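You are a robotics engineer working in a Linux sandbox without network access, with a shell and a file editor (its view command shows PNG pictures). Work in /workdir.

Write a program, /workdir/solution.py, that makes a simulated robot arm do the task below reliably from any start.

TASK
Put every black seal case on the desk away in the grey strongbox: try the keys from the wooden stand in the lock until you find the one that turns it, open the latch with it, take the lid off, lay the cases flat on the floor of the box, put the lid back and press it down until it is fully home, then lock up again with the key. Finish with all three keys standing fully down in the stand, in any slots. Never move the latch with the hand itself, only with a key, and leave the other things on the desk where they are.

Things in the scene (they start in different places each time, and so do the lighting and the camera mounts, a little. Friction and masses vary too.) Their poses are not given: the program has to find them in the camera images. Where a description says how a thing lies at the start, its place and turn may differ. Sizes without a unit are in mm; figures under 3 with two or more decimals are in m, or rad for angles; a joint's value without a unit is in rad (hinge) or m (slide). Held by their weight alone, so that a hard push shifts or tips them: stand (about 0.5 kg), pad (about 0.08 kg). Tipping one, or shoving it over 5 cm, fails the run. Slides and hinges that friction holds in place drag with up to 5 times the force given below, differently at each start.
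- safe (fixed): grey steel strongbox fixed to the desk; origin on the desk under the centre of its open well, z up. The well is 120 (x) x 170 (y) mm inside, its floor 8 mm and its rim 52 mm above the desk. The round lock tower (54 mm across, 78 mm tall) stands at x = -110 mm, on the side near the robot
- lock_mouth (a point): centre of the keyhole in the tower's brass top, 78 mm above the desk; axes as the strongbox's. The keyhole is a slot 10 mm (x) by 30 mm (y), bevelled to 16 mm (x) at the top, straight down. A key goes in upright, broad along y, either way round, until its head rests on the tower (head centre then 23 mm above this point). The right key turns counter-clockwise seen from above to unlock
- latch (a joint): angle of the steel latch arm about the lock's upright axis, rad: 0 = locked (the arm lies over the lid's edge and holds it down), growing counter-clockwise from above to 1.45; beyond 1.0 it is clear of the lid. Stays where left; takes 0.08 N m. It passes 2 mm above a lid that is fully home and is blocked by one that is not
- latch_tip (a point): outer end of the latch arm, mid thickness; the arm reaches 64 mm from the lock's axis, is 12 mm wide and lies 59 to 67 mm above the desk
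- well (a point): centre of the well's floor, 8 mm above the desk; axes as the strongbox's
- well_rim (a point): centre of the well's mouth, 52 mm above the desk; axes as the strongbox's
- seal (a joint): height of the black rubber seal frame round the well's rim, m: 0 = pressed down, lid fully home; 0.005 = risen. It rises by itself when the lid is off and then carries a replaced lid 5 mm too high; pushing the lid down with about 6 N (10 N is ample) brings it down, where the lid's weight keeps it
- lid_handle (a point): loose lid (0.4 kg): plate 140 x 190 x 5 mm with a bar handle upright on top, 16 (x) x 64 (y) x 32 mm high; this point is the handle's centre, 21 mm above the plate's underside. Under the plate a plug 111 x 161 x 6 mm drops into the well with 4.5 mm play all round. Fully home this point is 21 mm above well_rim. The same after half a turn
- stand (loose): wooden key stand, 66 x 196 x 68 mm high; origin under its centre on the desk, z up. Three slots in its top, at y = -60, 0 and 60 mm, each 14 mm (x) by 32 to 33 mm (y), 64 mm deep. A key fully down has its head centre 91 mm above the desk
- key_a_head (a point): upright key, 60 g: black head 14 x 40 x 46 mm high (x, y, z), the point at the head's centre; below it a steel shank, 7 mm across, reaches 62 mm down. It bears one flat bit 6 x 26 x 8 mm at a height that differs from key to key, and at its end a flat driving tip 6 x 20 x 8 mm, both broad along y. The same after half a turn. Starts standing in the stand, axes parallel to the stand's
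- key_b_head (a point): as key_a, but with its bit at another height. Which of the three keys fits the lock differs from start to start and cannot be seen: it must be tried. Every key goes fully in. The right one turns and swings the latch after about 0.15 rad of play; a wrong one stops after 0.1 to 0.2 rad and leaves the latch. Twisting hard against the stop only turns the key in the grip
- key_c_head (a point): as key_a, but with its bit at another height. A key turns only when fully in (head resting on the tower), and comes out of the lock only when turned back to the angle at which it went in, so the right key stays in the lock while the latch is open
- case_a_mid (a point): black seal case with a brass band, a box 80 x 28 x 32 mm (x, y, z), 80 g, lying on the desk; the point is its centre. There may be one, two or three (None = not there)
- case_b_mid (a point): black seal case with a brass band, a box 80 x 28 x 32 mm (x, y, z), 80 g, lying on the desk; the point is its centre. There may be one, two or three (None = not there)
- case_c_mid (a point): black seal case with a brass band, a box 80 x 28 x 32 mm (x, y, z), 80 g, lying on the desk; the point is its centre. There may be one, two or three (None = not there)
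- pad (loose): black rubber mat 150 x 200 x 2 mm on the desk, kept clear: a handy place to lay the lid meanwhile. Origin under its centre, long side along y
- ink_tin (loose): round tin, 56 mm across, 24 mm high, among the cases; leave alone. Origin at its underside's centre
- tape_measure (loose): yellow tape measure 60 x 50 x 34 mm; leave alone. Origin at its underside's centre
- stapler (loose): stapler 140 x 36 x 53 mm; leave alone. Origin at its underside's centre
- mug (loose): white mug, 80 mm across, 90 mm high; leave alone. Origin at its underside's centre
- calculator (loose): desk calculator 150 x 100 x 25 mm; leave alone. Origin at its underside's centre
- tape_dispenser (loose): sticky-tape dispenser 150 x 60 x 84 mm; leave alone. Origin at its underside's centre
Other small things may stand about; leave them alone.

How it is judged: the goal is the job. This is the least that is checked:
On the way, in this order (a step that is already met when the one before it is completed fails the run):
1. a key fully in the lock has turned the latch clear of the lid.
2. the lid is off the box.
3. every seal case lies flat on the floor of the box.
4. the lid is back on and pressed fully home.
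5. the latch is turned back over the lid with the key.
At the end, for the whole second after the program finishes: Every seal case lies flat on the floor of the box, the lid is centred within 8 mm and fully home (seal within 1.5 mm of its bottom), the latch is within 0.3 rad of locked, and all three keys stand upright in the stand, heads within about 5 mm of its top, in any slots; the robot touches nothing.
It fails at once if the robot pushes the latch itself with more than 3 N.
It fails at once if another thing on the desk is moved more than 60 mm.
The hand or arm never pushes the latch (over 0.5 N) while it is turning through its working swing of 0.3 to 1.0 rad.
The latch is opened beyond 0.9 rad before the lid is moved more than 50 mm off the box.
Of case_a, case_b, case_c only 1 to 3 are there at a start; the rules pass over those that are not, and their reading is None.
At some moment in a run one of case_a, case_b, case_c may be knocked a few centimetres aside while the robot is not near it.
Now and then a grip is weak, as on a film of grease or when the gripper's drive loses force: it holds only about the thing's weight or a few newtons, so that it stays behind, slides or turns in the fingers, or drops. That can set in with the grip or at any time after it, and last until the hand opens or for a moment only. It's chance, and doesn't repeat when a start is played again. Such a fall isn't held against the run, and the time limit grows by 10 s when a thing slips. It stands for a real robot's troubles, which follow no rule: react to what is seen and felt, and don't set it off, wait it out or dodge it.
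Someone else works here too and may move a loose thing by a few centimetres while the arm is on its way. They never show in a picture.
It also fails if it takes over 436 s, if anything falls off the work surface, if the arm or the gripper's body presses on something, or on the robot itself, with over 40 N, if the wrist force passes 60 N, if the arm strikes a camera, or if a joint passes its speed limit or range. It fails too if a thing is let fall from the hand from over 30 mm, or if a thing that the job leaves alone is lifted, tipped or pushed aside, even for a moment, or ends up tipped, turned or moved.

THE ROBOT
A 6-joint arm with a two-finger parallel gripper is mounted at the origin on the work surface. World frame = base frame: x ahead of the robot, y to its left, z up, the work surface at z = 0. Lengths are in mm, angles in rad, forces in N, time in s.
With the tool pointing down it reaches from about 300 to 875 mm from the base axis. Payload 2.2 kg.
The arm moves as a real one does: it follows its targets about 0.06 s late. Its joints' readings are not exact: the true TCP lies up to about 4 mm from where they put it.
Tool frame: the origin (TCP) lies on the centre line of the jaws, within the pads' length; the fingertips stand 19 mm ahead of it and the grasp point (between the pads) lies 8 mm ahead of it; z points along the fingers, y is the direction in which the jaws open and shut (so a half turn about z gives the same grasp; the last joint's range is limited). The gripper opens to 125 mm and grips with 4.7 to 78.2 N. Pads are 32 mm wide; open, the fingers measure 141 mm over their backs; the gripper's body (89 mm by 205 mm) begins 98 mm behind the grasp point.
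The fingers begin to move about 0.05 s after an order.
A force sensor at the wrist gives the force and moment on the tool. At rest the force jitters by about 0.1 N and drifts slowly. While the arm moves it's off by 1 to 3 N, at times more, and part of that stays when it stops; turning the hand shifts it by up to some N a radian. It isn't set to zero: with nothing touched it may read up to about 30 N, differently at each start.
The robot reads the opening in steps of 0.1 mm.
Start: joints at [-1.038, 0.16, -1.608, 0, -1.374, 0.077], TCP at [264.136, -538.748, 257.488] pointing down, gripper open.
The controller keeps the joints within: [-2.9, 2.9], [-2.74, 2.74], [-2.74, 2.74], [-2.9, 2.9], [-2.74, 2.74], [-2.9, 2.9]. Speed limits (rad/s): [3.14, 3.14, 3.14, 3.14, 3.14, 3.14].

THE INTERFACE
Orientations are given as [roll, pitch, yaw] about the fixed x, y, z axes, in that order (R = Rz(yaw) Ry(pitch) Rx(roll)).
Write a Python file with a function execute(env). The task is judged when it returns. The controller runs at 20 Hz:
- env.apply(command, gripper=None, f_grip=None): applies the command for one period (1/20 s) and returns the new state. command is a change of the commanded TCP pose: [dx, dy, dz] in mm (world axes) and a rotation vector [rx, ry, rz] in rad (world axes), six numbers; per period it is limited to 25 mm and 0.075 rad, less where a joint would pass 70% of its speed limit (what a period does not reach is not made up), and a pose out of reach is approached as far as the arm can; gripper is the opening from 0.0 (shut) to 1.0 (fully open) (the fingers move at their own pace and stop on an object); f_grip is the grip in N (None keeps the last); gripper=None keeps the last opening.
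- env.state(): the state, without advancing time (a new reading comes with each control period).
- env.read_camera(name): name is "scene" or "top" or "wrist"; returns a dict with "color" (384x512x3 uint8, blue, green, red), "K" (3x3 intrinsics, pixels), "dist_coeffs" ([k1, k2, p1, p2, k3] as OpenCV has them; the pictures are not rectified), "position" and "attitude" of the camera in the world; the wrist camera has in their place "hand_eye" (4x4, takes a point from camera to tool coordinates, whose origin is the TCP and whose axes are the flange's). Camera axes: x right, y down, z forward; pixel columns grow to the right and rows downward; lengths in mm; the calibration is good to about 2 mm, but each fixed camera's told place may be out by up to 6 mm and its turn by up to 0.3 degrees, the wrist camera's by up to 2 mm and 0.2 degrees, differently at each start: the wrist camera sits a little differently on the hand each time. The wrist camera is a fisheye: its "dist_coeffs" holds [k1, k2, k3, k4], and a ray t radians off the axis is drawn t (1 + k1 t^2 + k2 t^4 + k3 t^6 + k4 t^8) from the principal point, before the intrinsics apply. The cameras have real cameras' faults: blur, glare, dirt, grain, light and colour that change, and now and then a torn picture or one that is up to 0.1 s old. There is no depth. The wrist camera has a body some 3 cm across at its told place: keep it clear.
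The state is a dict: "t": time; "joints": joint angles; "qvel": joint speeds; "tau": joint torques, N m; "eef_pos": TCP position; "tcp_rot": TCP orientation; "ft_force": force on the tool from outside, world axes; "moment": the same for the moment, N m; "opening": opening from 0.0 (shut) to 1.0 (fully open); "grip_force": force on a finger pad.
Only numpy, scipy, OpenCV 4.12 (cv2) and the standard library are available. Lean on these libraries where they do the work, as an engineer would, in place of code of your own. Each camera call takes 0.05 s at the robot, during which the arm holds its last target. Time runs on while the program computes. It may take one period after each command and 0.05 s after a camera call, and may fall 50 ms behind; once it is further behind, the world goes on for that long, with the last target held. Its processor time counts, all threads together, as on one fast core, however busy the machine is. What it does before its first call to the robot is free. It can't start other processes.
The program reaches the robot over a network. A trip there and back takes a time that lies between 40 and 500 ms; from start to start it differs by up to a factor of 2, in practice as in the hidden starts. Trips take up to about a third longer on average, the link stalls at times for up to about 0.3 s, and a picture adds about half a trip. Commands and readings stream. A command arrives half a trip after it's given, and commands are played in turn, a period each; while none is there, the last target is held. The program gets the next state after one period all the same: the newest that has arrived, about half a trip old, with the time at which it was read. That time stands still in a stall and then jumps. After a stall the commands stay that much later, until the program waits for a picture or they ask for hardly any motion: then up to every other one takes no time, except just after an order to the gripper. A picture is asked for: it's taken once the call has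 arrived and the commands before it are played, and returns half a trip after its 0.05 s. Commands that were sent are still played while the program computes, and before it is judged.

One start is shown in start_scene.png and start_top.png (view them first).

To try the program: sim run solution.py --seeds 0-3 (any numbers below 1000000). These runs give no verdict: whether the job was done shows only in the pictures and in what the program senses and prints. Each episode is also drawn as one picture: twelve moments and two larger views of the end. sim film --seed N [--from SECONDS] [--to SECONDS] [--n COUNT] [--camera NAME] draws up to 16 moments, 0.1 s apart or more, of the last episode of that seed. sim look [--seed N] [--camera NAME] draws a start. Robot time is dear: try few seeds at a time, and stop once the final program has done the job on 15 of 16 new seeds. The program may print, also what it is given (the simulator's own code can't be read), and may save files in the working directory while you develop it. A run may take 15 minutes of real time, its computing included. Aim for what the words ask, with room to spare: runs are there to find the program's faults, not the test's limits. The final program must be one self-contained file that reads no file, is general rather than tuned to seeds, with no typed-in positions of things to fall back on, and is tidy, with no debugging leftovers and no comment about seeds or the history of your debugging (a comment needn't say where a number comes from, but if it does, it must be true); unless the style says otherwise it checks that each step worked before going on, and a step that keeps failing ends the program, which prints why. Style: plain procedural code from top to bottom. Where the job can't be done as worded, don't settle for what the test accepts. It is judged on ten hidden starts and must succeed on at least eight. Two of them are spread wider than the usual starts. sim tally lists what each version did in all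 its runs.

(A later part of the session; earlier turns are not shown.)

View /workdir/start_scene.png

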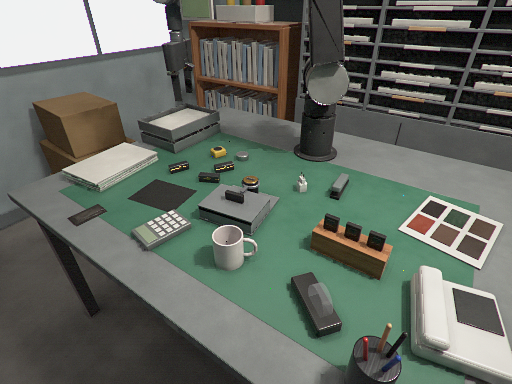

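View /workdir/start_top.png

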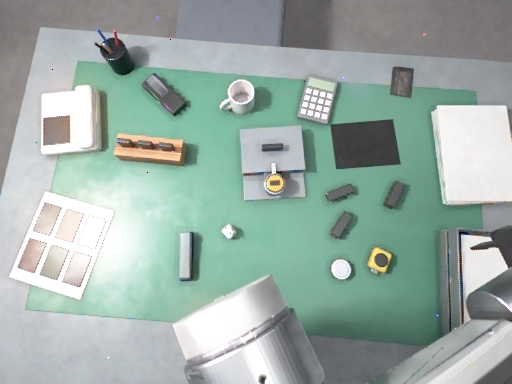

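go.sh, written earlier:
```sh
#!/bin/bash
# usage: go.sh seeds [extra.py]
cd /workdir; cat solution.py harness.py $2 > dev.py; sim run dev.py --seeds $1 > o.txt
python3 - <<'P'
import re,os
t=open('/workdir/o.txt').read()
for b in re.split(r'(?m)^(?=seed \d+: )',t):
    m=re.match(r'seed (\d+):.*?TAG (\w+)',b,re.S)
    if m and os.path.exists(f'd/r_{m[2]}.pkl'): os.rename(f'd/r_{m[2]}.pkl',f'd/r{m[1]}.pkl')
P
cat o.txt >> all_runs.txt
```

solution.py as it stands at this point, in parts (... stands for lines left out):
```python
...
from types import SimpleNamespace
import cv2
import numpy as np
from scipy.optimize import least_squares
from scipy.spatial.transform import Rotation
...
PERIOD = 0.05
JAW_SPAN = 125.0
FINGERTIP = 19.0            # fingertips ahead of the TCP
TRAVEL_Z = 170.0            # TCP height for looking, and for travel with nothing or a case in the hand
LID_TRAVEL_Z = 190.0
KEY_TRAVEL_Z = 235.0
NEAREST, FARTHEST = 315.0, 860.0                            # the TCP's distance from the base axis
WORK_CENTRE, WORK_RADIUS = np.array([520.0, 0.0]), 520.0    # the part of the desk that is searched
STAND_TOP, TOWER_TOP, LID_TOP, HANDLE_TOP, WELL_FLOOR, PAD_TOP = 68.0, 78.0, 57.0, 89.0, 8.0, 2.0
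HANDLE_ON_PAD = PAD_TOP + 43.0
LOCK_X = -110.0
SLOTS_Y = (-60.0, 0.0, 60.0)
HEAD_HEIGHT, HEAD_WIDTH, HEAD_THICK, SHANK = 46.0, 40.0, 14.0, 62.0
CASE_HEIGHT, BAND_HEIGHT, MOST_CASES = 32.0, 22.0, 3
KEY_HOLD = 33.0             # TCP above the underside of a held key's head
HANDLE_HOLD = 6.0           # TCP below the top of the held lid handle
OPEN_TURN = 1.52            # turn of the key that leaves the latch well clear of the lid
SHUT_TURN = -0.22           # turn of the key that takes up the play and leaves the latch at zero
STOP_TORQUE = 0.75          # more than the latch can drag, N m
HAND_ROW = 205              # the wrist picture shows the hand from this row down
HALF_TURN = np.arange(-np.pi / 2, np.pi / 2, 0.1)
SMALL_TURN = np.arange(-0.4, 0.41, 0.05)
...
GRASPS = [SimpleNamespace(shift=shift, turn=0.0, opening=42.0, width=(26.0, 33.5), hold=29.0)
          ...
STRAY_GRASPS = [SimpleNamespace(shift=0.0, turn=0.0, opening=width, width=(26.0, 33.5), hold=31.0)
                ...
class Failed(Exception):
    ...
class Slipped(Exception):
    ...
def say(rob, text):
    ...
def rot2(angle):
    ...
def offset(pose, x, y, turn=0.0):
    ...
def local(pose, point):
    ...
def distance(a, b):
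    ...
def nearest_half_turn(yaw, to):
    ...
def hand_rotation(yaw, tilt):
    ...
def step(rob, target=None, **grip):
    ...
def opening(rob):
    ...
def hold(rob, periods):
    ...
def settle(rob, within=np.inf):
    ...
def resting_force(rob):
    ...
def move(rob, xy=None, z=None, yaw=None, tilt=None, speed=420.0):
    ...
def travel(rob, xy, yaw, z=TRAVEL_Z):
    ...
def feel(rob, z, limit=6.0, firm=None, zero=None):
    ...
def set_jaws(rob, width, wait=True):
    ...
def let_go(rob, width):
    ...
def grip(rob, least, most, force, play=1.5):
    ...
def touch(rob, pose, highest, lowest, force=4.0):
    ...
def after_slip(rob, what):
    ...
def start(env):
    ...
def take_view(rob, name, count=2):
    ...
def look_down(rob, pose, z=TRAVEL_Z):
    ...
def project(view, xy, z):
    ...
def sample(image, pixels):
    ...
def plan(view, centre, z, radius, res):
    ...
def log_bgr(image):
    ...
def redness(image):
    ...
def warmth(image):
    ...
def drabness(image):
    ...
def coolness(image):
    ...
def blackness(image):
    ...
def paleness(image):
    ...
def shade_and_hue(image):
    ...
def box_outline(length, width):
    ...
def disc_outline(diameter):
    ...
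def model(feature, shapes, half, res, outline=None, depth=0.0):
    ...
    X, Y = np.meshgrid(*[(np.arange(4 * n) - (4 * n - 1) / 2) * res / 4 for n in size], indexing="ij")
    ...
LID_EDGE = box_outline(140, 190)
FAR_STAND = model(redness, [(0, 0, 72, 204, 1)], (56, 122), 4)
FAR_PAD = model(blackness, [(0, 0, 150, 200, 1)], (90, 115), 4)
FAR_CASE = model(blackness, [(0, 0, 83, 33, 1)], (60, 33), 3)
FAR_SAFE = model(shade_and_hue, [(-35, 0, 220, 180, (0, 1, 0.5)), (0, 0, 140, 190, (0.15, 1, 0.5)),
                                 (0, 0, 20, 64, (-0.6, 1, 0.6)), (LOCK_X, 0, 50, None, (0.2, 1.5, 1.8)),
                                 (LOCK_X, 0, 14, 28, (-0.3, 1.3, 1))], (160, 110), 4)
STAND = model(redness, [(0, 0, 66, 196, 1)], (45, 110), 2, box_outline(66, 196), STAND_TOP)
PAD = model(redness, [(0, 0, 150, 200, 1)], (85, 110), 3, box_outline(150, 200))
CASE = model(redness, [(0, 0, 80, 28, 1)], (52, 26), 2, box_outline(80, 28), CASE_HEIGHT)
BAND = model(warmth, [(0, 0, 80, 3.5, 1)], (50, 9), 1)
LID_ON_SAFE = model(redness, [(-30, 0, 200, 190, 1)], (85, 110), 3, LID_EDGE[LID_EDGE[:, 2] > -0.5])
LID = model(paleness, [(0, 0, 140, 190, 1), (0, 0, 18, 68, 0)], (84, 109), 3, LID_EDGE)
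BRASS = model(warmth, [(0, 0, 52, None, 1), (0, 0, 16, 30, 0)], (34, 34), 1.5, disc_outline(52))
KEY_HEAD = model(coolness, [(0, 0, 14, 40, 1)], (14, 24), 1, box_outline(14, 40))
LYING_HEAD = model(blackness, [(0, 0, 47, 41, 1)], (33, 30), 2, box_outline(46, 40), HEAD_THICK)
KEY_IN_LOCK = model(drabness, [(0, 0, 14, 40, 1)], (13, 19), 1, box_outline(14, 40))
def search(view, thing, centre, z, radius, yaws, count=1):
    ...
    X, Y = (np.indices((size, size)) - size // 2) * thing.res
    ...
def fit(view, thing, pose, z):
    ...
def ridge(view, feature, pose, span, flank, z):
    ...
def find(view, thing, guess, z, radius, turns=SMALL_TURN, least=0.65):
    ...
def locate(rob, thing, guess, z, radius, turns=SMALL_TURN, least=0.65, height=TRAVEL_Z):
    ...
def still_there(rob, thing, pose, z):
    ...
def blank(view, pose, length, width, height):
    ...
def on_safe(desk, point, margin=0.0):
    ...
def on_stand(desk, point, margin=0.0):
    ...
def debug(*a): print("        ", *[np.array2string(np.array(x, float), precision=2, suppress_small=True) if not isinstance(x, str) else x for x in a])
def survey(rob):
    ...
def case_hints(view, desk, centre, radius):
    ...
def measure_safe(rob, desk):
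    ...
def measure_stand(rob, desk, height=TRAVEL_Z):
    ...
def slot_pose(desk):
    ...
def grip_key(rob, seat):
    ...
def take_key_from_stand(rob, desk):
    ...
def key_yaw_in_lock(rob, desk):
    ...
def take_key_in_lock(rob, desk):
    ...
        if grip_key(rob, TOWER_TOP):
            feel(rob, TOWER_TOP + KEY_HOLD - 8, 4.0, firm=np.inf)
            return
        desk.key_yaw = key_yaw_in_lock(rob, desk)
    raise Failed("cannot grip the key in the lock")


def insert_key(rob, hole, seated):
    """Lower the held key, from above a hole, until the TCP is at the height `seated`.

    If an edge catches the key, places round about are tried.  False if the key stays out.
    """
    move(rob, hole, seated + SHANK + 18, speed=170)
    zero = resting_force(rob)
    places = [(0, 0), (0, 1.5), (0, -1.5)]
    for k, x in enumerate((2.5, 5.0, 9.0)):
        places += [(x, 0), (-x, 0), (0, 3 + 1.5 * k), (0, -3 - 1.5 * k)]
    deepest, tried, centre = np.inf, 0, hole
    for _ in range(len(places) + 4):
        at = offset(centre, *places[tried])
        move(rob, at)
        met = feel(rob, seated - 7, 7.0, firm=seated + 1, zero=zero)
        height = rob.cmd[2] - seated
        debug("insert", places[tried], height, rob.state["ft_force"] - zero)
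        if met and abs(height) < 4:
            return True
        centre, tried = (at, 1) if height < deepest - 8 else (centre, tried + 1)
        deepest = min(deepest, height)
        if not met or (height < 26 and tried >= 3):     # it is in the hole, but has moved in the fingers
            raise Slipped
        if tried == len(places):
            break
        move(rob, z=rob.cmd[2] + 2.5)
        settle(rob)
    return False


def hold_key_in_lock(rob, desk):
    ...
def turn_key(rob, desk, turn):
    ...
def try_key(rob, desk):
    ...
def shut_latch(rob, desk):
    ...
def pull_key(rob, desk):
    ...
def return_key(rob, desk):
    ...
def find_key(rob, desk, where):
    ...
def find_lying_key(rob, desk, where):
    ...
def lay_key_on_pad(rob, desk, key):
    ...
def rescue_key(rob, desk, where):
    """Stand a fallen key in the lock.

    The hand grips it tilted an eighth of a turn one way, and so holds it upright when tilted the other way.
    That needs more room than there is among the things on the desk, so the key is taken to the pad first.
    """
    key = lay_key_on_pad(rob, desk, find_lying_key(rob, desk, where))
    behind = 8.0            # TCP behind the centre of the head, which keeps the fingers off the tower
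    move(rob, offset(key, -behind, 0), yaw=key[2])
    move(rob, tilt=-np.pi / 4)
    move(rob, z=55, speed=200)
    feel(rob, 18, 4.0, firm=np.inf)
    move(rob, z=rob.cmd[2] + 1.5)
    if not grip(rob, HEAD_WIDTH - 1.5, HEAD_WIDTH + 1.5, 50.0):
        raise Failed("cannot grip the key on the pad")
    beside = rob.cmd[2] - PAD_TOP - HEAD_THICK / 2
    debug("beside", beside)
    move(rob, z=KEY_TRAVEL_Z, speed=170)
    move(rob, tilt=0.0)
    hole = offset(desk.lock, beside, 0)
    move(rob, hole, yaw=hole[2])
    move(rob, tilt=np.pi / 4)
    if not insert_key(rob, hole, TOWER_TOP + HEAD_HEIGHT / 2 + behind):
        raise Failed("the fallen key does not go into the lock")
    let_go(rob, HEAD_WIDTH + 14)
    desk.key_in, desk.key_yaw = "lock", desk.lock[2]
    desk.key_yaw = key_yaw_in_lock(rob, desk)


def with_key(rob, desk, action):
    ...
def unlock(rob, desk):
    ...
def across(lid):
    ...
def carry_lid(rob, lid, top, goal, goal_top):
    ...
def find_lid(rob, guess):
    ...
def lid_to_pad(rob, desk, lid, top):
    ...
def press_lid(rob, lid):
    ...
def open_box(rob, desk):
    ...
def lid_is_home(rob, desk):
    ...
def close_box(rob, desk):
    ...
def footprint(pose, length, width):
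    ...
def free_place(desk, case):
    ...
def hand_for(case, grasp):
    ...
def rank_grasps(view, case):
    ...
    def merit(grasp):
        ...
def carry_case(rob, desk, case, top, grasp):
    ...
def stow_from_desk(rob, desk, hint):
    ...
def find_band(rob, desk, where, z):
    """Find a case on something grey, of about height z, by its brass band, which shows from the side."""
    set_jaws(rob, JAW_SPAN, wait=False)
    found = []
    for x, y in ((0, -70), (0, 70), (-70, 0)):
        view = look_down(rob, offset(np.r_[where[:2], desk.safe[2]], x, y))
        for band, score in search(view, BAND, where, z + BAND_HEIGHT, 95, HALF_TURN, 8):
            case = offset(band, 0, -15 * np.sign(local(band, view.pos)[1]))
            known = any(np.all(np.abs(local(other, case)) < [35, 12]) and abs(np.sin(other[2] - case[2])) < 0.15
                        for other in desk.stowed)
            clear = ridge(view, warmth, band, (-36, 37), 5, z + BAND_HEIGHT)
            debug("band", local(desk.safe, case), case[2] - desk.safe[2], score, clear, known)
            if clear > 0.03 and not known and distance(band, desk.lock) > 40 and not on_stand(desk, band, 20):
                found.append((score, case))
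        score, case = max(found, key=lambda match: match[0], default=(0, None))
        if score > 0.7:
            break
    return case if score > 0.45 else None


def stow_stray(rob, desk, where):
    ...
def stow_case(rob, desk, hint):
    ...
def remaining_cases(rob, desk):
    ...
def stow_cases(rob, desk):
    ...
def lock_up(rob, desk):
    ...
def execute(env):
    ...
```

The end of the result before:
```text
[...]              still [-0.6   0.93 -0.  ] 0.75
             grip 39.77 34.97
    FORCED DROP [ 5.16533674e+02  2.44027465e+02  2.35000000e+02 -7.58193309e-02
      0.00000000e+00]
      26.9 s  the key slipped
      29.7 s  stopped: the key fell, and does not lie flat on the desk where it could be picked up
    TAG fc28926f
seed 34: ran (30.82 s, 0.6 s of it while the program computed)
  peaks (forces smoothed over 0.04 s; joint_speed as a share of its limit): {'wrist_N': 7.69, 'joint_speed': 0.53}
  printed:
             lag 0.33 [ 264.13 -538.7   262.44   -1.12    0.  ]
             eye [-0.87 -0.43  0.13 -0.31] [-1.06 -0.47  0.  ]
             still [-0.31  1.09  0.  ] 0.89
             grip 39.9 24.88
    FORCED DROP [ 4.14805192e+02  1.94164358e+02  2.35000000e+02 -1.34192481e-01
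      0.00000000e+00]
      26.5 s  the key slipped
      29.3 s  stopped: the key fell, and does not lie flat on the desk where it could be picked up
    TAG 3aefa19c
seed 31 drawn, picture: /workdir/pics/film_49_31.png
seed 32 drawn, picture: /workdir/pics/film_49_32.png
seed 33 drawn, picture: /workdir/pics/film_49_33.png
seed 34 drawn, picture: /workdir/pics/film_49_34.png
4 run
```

```bash
cd /workdir; python3 - <<'E'
import pickle,numpy as np,cv2
rows=[]
for s in range(32,35):
    log,V=pickle.load(open(f'/workdir/d/r{s}.pkl','rb')); rows.append(cv2.resize(cv2.convertScaleAbs(V[-1][4]['image'][:260],alpha=240/np.percentile(V[-1][4]['image'],99)),None,fx=1.3,fy=1.3))
cv2.imwrite('/workdir/m.png',np.hstack(rows))
E
sim film --seed 31 --from 50 --to 76 --n 12
```

View /workdir/m.png

```text
picture: /workdir/pics/part_0_31.png
```

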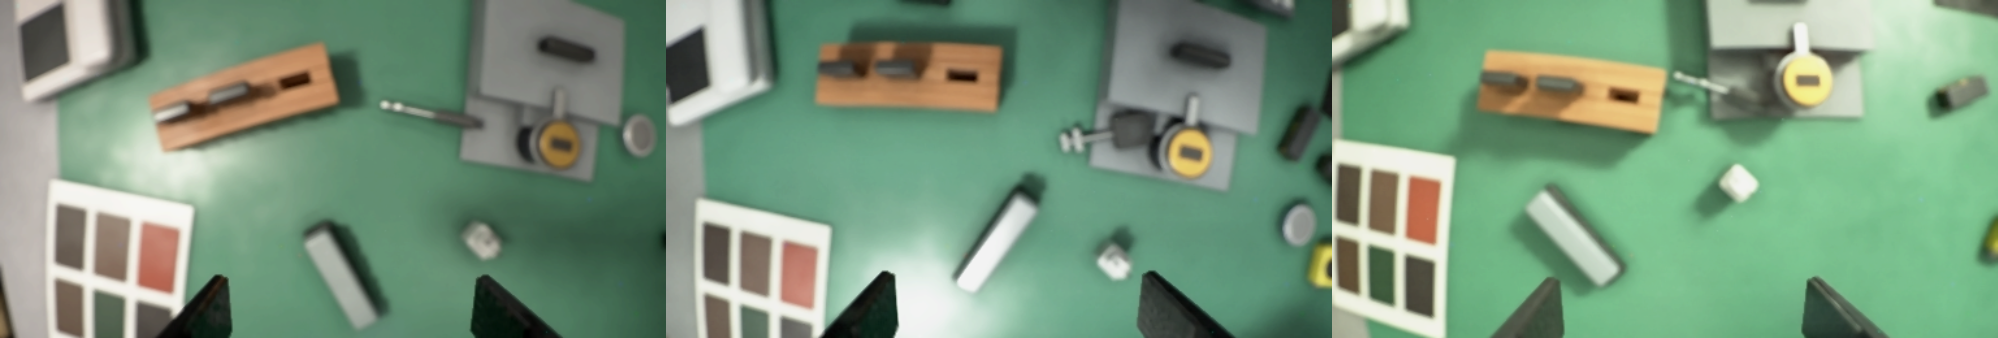

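```bash
cd /workdir; python3 - <<'E'
exec(open('ed.py').read())
rep('def insert_key(rob, hole, seated):','def insert_key(rob, hole, seated, slack=4.0):')
rep('''        met = feel(rob, seated - 7, 7.0, firm=seated + 1, zero=zero)''','''        met = feel(rob, seated - 7, 7.0, firm=seated + slack - 3, zero=zero)''')
rep('if met and abs(height) < 4:','if met and abs(height) < slack:')
rep('TOWER_TOP + HEAD_HEIGHT / 2 + behind):','TOWER_TOP + HEAD_HEIGHT / 2 + behind, slack=8.0):')
rep('''            if clear > 0.03 and not known and distance(band, desk.lock) > 40 and not on_stand(desk, band, 20):
''','''            on_rim = 0 < np.max(np.abs(local(desk.safe, case)) - [50, 75]) < 35
            if clear > 0.03 and not (known or on_rim or distance(band, desk.lock) < 40 or on_stand(desk, band, 20)):
''')
save()
E
time ./go.sh 0,20,40-45; grep -vE "find|survey|lag|eye" o.txt
```

```text
seed 0: ran (123.62 s, 0.53 s of it while the program computed)
  peaks (forces smoothed over 0.04 s; joint_speed as a share of its limit): {'wrist_N': 24.98, 'joint_speed': 0.54}; upsets: ['case_c knocked at 51.5 s']
  printed:
             hints [ 433.   -216.      0.91] [241.   231.     0.75] [292.  222.    0.7]
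             still [-1.71  0.51  0.01] 0.59
             grip 39.9 10.92
      22.9 s  the grip is weak; gripping again
             grip 39.77 34.99
             insert [0. 0.] -0.16 [-3.79  0.04 12.29]
             turned 0.54
             key in lock -0.05 [ 1.49 -0.67  1.44] 0.61 0.74
      37.2 s  unlocked with the key from slot 1
             touch 1. 89.77
             grip 15.85 44.97
             lid down -0.17
      55.7 s  the lid is off
             merits [6.  5.4 5.4 4.8 4.8 4.5]
             still [ 1.22  0.37 -0.02] 0.69
             grip 27.81 34.99
             case down -0.29
             hints [ 361.56 -354.23    0.7 ] [ 259.56 -321.23    0.67] [ 469.56 -159.23    0.66] [ 277.56 -231.23    0.51]
             hints [241.   231.     0.75] [292.  222.    0.7] [589.   513.     0.63] [709.   306.     0.63]
      76.2 s  1 case(s) stowed
             grip 15.85 44.94
             lid down -0.62
             lid [-0.56 -1.5   0.  ]
             touch 1. 89.76
     100.4 s  the lid is home
             grip 39.77 34.98
             turned 0.51
             still [-1.59 -1.56 -0.  ] 0.66
             insert [0. 0.] 0.14 [-3.28 -0.72 11.29]
     122.1 s  locked, and the key is back in the stand
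    TAG d017b933
seed 20: ran (193.74 s, 0.63 s of it while the program computed)
  peaks (forces smoothed over 0.04 s; joint_speed as a share of its limit): {'wrist_N': 25.36, 'joint_speed': 0.52}; upsets: ['case_a was moved 26 mm at 6.2 s']
  printed:
             hints [ 442.   -315.      0.94] [ 307.  -300.     0.9] [ 538.   -438.      0.72]
             still [-0.49 -0.14  0.  ] 0.92
             grip 39.77 34.99
             insert [0. 0.] -0.28 [-2.58  0.38 11.66]
             stop 0.21 0.8
      36.7 s  the key from slot 1 does not fit
             still [-2.12 -0.82 -0.  ] 0.81
             insert [0. 0.] -0.09 [-2.36  0.04  9.26]
             still [-1.52  0.09  0.  ] 0.94
             grip 39.77 34.99
             insert [0. 0.] -0.29 [-2.06  0.46 11.28]
             turned 0.6
             key in lock -0.06 [0.8  0.22 1.46] 0.75 0.68
      72.3 s  unlocked with the key from slot 2
             touch 1. 89.74
             grip 15.85 44.96
             lid down -0.12
      93.6 s  the lid is off
             merits [6.  5.4 5.4 4.8 4.8 4.5]
             still [ 0.38 -0.18  0.01] 0.93
             grip 27.81 34.95
             case down -0.1
             merits [ 0.   -0.6  -0.6   0.71 -1.2   4.5 ]
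             still [-0.57  1.22  0.04] 0.83
             grip 79.79 35.
             case down 0.31
             hints [ 497.19 -230.22    0.76] [ 548.19 -227.22    0.68] [ 233.19 -260.22    0.67] [ 584.19 -227.22    0.67]
             hints [706.   -51.     0.63]
     139.4 s  2 case(s) stowed
             grip 15.85 44.95
             lid down -0.44
             lid [ 0.32 -0.38  0.  ]
             touch 1. 89.74
     166.4 s  the lid is home
             grip 39.77 34.97
             turned 0.58
             still [-1.92  0.05  0.  ] 0.87
             insert [0. 0.] 0.29 [-2.94 -0.31 10.98]
     192.2 s  locked, and the key is back in the stand
    TAG ba8c956a
seed 40: ran (153.92 s, 0.57 s of it while the program computed)
  peaks (forces smoothed over 0.04 s; joint_speed as a share of its limit): {'wrist_N': 23.31, 'joint_speed': 0.53}; upsets: ['case_c knocked at 36.4 s']
  printed:
             hints [ 454.   -195.      0.94] [307.   228.     0.76] [256.  210.    0.7] [574.   -93.     0.69]
             still [-0.71  1.35  0.  ] 0.63
             grip 39.77 34.98
             insert [0. 0.] -0.09 [-2.4   0.89 12.23]
             stop 0.24 0.81
      33.2 s  the key from slot 1 does not fit
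             still [-3.9  -2.02 -0.  ] 0.88
             insert [0. 0.] -0.09 [-2.31 -0.59 12.32]
             still [-0.8   1.35 -0.  ] 0.79
             grip 39.77 34.98
             insert [0. 0.] -0.11 [-1.84  0.45 12.31]
             turned 0.32
             key in lock -0.11 [ 1.66 -0.77  1.45] 0.64 0.74
      64.1 s  unlocked with the key from slot 2
             touch 1. 89.78
             grip 15.85 44.98
             lid down -0.12
      83.6 s  the lid is off
             merits [6.  5.4 5.4 4.8 4.8 4.5]
             still [ 1.19  1.61 -0.01] 0.79
             grip 27.94 34.84
             case down -0.13
             hints [ 360.26 -113.9     0.72] [321.26  69.1    0.72] [678.26 -68.9    0.65] [642.26 -68.9    0.64]
             hints [307.   228.     0.76] [256.  210.    0.7] [574.   507.     0.66] [763.   120.     0.65]
     104.8 s  1 case(s) stowed
             grip 15.85 44.94
             lid down -0.36
             lid [ 0.37 -1.31  0.  ]
             touch 1. 89.77
     129.5 s  the lid is home
             grip 39.77 34.98
             turned 0.29
             still [-3.54  2.39 -0.  ] 0.79
             insert [0. 0.] 0.08 [-2.64 -0.25 11.57]
     152.4 s  locked, and the key is back in the stand
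    TAG 78ecf06e
seed 41: ran (163.99 s, 0.51 s of it while the program computed)
  peaks (forces smoothed over 0.04 s; joint_speed as a share of its limit): {'wrist_N': 23.18, 'joint_speed': 0.53}; upsets: ['case_a was moved 15 mm at 5.8 s']
  printed:
             hints [ 415.   -321.      0.91] [ 445.   -213.      0.84] [ 589.   -261.      0.81] [ 235.   -288.      0.67]
             still [-0.6   0.72 -0.  ] 0.86
             grip 39.77 34.98
             insert [0. 0.] -0.24 [-2.85  0.21 12.15]
             turned 0.3
             key in lock -0.05 [1.3  0.31 1.47] 0.78 0.74
      39.7 s  unlocked with the key from slot 1
             touch 1. 89.78
             grip 15.98 22.49
      51.5 s  the grip is weak; gripping again
             grip 15.85 44.95
             lid down -0.1
      62.0 s  the lid is off
             merits [6.  5.4 5.4 4.8 4.8 4.5]
             still [1.79 0.37 0.  ] 0.9
             grip 27.81 34.99
             case down -0.13
             merits [6.  5.4 5.4 4.8 4.8 4.5]
             still [ 1.13  1.27 -0.03] 0.87
             grip 27.94 34.86
             case down -0.06
             merits [ 6.   5.4  5.4  4.8  4.8 -1.5]
             still [1.71 0.94 0.01] 0.8
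             grip 27.94 34.85
             case down -0.14
     113.0 s  3 case(s) stowed
             grip 15.85 44.94
             lid down -0.35
             lid [-0.59 -1.   -0.  ]
             touch 1. 89.77
     138.7 s  the lid is home
             grip 39.77 34.97
             turned 0.36
             still [-1.51 -0.51 -0.  ] 0.89
             insert [0. 0.] 0.24 [-2.72  0.16 10.17]
     162.5 s  locked, and the key is back in the stand
    TAG 8b458d4e
seed 42: ran (207.87 s, 0.64 s of it while the program computed)
  peaks (forces smoothed over 0.04 s; joint_speed as a share of its limit): {'wrist_N': 23.75, 'joint_speed': 0.53}; upsets: ['case_a knocked at 36.6 s']
  printed:
             hints [ 337.   -315.      0.82] [ 418.   -339.      0.82] [283.   114.     0.73] [295.   243.     0.68]
             still [-1.08  0.43  0.  ] 0.88
             grip 39.77 34.99
             insert [0. 0.] -0.15 [-2.67  0.43 13.57]
             stop 0.25 0.94
      32.0 s  the key from slot 1 does not fit
             still [-0.87 -0.04  0.01] 0.9
             insert [0. 0.] -0.11 [-1.13 -0.19  7.57]
             still [-0.87  0.75  0.  ] 0.93
             grip 39.77 34.98
             insert [0. 0.] -0.17 [-1.89 -0.4  12.59]
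             stop 0.25 0.82
      57.6 s  the key from slot 2 does not fit
             still [-1.01 -0.12  0.  ] 0.96
             insert [0. 0.] -0.12 [-2.83 -1.48 11.51]
             still [-0.82  0.8  -0.  ] 0.82
             grip 39.77 34.98
             insert [0. 0.] -0.18 [-2.04  0.82 12.91]
             turned 0.22
             key in lock -0.06 [-0.9   0.17  1.46] 0.73 0.65
      87.7 s  unlocked with the key from slot 3
             touch 1. 89.75
             grip 15.85 44.96
             lid down -0.18
     107.1 s  the lid is off
             merits [6.  5.4 5.4 4.8 4.8 4.5]
             still [ 0.78  0.35 -0.01] 0.76
             grip 27.94 34.78
             case down 5.12
     121.6 s  a case slipped
             band [ 5.12 50.62] 0.03 0.64 0.09 0.
             band [-83.95 -36.34] -1.57 0.58 0.01 0.
             band [ 83.17 -52.02] -1.57 0.51 0.03 0.
             band [  31.81 -103.55] 0.03 0.47 0.03 0.
             band [83.74 64.5 ] -1.57 0.46 0.02 0.
             band [82.76 24.4 ] -1.57 0.45 0.03 0.
             band [ 83.06 -12.81] -1.57 0.45 0.03 0.
             band [  -4.82 -103.02] -0.07 0.4 0.02 0.
             band [ 2.72 48.09] 0.03 0.77 0.04 0.
             band [-83.85 -35.35] -1.57 0.56 0.01 0.
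             band [ 81.98 -63.96] -1.57 0.55 0.02 0.
             band [ 82.27 -20.77] -1.57 0.52 0.03 0.
             band [82.66 13.36] -1.57 0.5 0.03 0.
             band [82.55 52.56] -1.57 0.48 0.02 0.
             band [-84.06  12.91] -1.57 0.48 0.01 0.
             band [ 28.49 103.56] 0.03 0.43 0.02 0.
             touch 1. 40.78
             grip 27.94 17.23
     134.7 s  the grip is weak; gripping again
             grip 27.81 35.
             case down 0.76
             hints [ 279.42 -248.07    0.71] [ 399.42 -185.07    0.65] [ 456.42 -533.07    0.63] [297.42 -83.07   0.58]
             hints [283.   114.     0.72] [ 283.   -252.      0.69] [295.   243.     0.68] [724.   -99.     0.67]
     149.7 s  1 case(s) stowed
             grip 15.85 44.94
             lid down -0.46
             lid [-0.27 -1.29  0.  ]
             touch 1. 89.76
     173.4 s  the lid is home
             grip 39.77 34.97
     182.6 s  the key slipped
             touch 1. 124.65
             key in lock -0.07 [-0.96  1.05  0.88] 0.85 0.71
             grip 39.77 34.99
             turned 0.16
             still [-1.06  0.29 -0.  ] 0.97
             insert [0. 0.] 0.14 [-2.91 -1.24 12.  ]
     206.4 s  locked, and the key is back in the stand
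    TAG db7c4391
seed 43: ran (162.72 s, 0.46 s of it while the program computed)
  peaks (forces smoothed over 0.04 s; joint_speed as a share of its limit): {'wrist_N': 24.11, 'joint_speed': 0.53}; upsets: ['case_c knocked at 35.2 s']
  printed:
             hints [ 535.   -246.      0.92] [ 517.   -366.      0.91] [ 322.   -324.      0.83] [355.   201.     0.72]
             still [-0.48  0.05 -0.01] 0.86
             grip 39.77 35.
             insert [0. 0.] -0.19 [-0.75  0.55  6.85]
             turned 0.32
             key in lock -0.06 [ 1.97 -0.14  1.45] 0.64 0.76
      39.6 s  unlocked with the key from slot 1
             touch 1. 89.76
             grip 15.85 44.95
             lid down -0.14
      59.8 s  the lid is off
             merits [ 6.    5.4   5.13  4.8  -1.2  -1.5 ]
             still [ 1.13  0.9  -0.01] 0.86
             grip 27.81 34.98
             case down -0.22
             merits [6.  5.4 5.4 4.8 4.8 4.5]
             still [ 1.33 -0.29 -0.  ] 0.84
             grip 27.81 34.97
             case down -0.02
             merits [6.  5.4 5.4 4.8 4.8 4.5]
             still [-0.51 -1.28  0.01] 0.71
             grip 27.94 34.81
             case down -0.06
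     111.1 s  3 case(s) stowed
             grip 15.85 44.93
             lid down -0.41
             lid [ 0.32 -1.08  0.  ]
             touch 1. 89.75
     135.9 s  the lid is home
             grip 40.03 3.06
     143.7 s  the grip is weak; gripping again
             grip 39.77 34.97
             turned 0.24
             still [-2.19 -4.63 -0.01] 0.8
             insert [0. 0.] 0.12 [-2.48 -0.18 12.14]
     161.2 s  locked, and the key is back in the stand
    TAG 8850f7c1
seed 44: ran (214.97 s, 0.57 s of it while the program computed)
  peaks (forces smoothed over 0.04 s; joint_speed as a share of its limit): {'wrist_N': 24.56, 'joint_speed': 0.54}; upsets: ['case_c knocked at 44.5 s']
  printed:
             hints [ 451.   -255.      0.91] [ 385.   -384.      0.87] [ 574.   -183.      0.83] [349.   198.     0.71]
             still [-0.94  3.15  0.  ] 0.86
             grip 39.77 34.98
             insert [0. 0.] -0.19 [-0.06  0.57  6.84]
             stop 0.23 0.92
      33.9 s  the key from slot 1 does not fit
             still [-3.06 -0.68 -0.  ] 0.74
             insert [0. 0.] -0.1 [-2.2  -0.4  11.01]
             still [-1.25  3.44  0.  ] 0.83
             grip 39.77 34.97
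             insert [0. 0.] -0.27 [-2.36  0.71 13.83]
             stop 0.25 0.96
      61.2 s  the key from slot 2 does not fit
             still [-2.26  3.09  0.  ] 0.67
             insert [0. 0.] -0.11 [-1.35 -0.28  9.58]
             still [-2.42 -1.52  0.  ] 0.83
             grip 39.77 34.98
             insert [0. 0.] -0.29 [-1.96  1.47 13.87]
             turned 0.32
             key in lock -0.01 [2.21 0.9  1.47] 0.71 0.79
      93.5 s  unlocked with the key from slot 3
             touch 1. 89.74
             grip 15.85 44.93
             lid down -0.13
     114.0 s  the lid is off
             merits [6.  5.4 5.4 4.8 4.8 4.5]
             still [ 1.62 -0.01  0.01] 0.9
             grip 27.81 34.96
             case down -0.15
             merits [6.  5.4 5.4 4.8 4.8 4.5]
             still [0.5  1.63 0.01] 0.81
             grip 27.81 35.
             case down -0.25
             merits [ 6.    5.4   5.4   0.71  4.8  -1.5 ]
             still [0.92 0.46 0.01] 0.59
             grip 27.94 34.83
             case down -0.18
     164.5 s  3 case(s) stowed
             grip 15.85 44.93
             lid down -0.41
             lid [-1.24 -1.16  0.01]
             touch 1. 89.73
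     189.6 s  the lid is home
             grip 39.77 34.96
             turned 0.25
             still [-1.99  2.91  0.01] 0.66
             insert [0. 0.] 0.38 [-2.54 -0.58 11.3 ]
     213.5 s  locked, and the key is back in the stand
    TAG 66e911a1
seed 45: ran (207.3 s, 0.77 s of it while the program computed)
  peaks (forces smoothed over 0.04 s; joint_speed as a share of its limit): {'wrist_N': 23.27, 'joint_speed': 0.54}; upsets: ['case_b knocked at 47.6 s']
  printed:
             hints [ 394.   -309.      0.95] [ 412.   -222.      0.88] [847.   108.     0.81] [334.    81.     0.73]
             still [-0.12  0.56 -0.01] 0.78
             grip 39.77 34.99
             insert [0. 0.] -0.15 [ 0.03 -0.31  9.67]
             stop 0.25 0.92
      32.1 s  the key from slot 1 does not fit
             still [-0.68 -1.06  0.  ] 0.75
             insert [0. 0.] -0.14 [-2.92 -0.82 12.97]
             still [-0.88  0.52 -0.01] 0.84
             grip 39.9 6.56
      48.5 s  the grip is weak; gripping again
             grip 39.77 34.99
             insert [0. 0.] -0.06 [-0.79  0.02 11.3 ]
             stop 0.27 1.02
      58.3 s  the key from slot 2 does not fit
             still [-0.82 -0.41 -0.01] 0.82
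             insert [0. 0.] -0.01 [-2.55 -1.29 12.67]
             still [-0.92  0.37 -0.  ] 0.84
             grip 39.77 34.98
             insert [0. 0.] 5.58 [-1.82  1.44 13.  ]
             insert [0.  1.5] 5.56 [-1.63  0.07 13.52]
             insert [ 0.  -1.5] 5.57 [-1.69  1.15 14.1 ]
      84.4 s  the key slipped
             touch 1. 124.61
             key in lock 0.15 [ 0.7  -2.2   0.17] 0.9 1.
             grip 39.9 14.58
      93.9 s  the grip is weak; gripping again
             grip 39.77 35.
             turned 0.1
             key in lock -0.06 [1.25 0.03 1.49] 0.72 0.65
     100.9 s  unlocked with the key from slot 3
             touch 1. 89.75
             grip 15.85 44.96
             lid down -0.18
     119.3 s  the lid is off
             merits [6.  5.4 5.4 4.8 4.8 4.5]
             still [ 2.23  0.02 -0.  ] 0.94
             grip 27.81 34.99
             case down -0.19
             merits [2.87 2.95 2.54 4.8  4.8  4.5 ]
             still [1.53 3.06 0.01] 0.83
             grip 27.94 34.87
             case down -0.14
             hints [ 341.62 -523.82    0.7 ] [ 545.62 -418.82    0.66] [ 593.62 -421.82    0.63] [ 236.62 -331.82    0.63]
             hints [334.    81.     0.76] [ 250.   -345.      0.67] [769.   123.     0.65] [709.   282.     0.64]
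     159.8 s  2 case(s) stowed
             grip 15.85 44.95
             lid down -0.5
             lid [ 0.2  -1.71  0.  ]
             touch 1. 89.74
     183.5 s  the lid is home
             grip 39.77 34.96
             turned 0.05
             still [-1.6  -0.39 -0.  ] 0.82
             insert [0. 0.] 0.14 [-3.06 -1.19 13.2 ]
     205.8 s  locked, and the key is back in the stand
    TAG 0008efae
seed 0 drawn, picture: /workdir/pics/film_57_0.png
seed 20 drawn, picture: /workdir/pics/film_57_20.png
seed 40 drawn, picture: /workdir/pics/film_57_40.png
seed 41 drawn, picture: /workdir/pics/film_57_41.png
seed 42 drawn, picture: /workdir/pics/film_57_42.png
seed 43 drawn, picture: /workdir/pics/film_57_43.png
seed 44 drawn, picture: /workdir/pics/film_57_44.png
seed 45 drawn, picture: /workdir/pics/film_57_45.png
8 run

real	5m28.230s
user	0m0.056s
sys	0m0.018s
```

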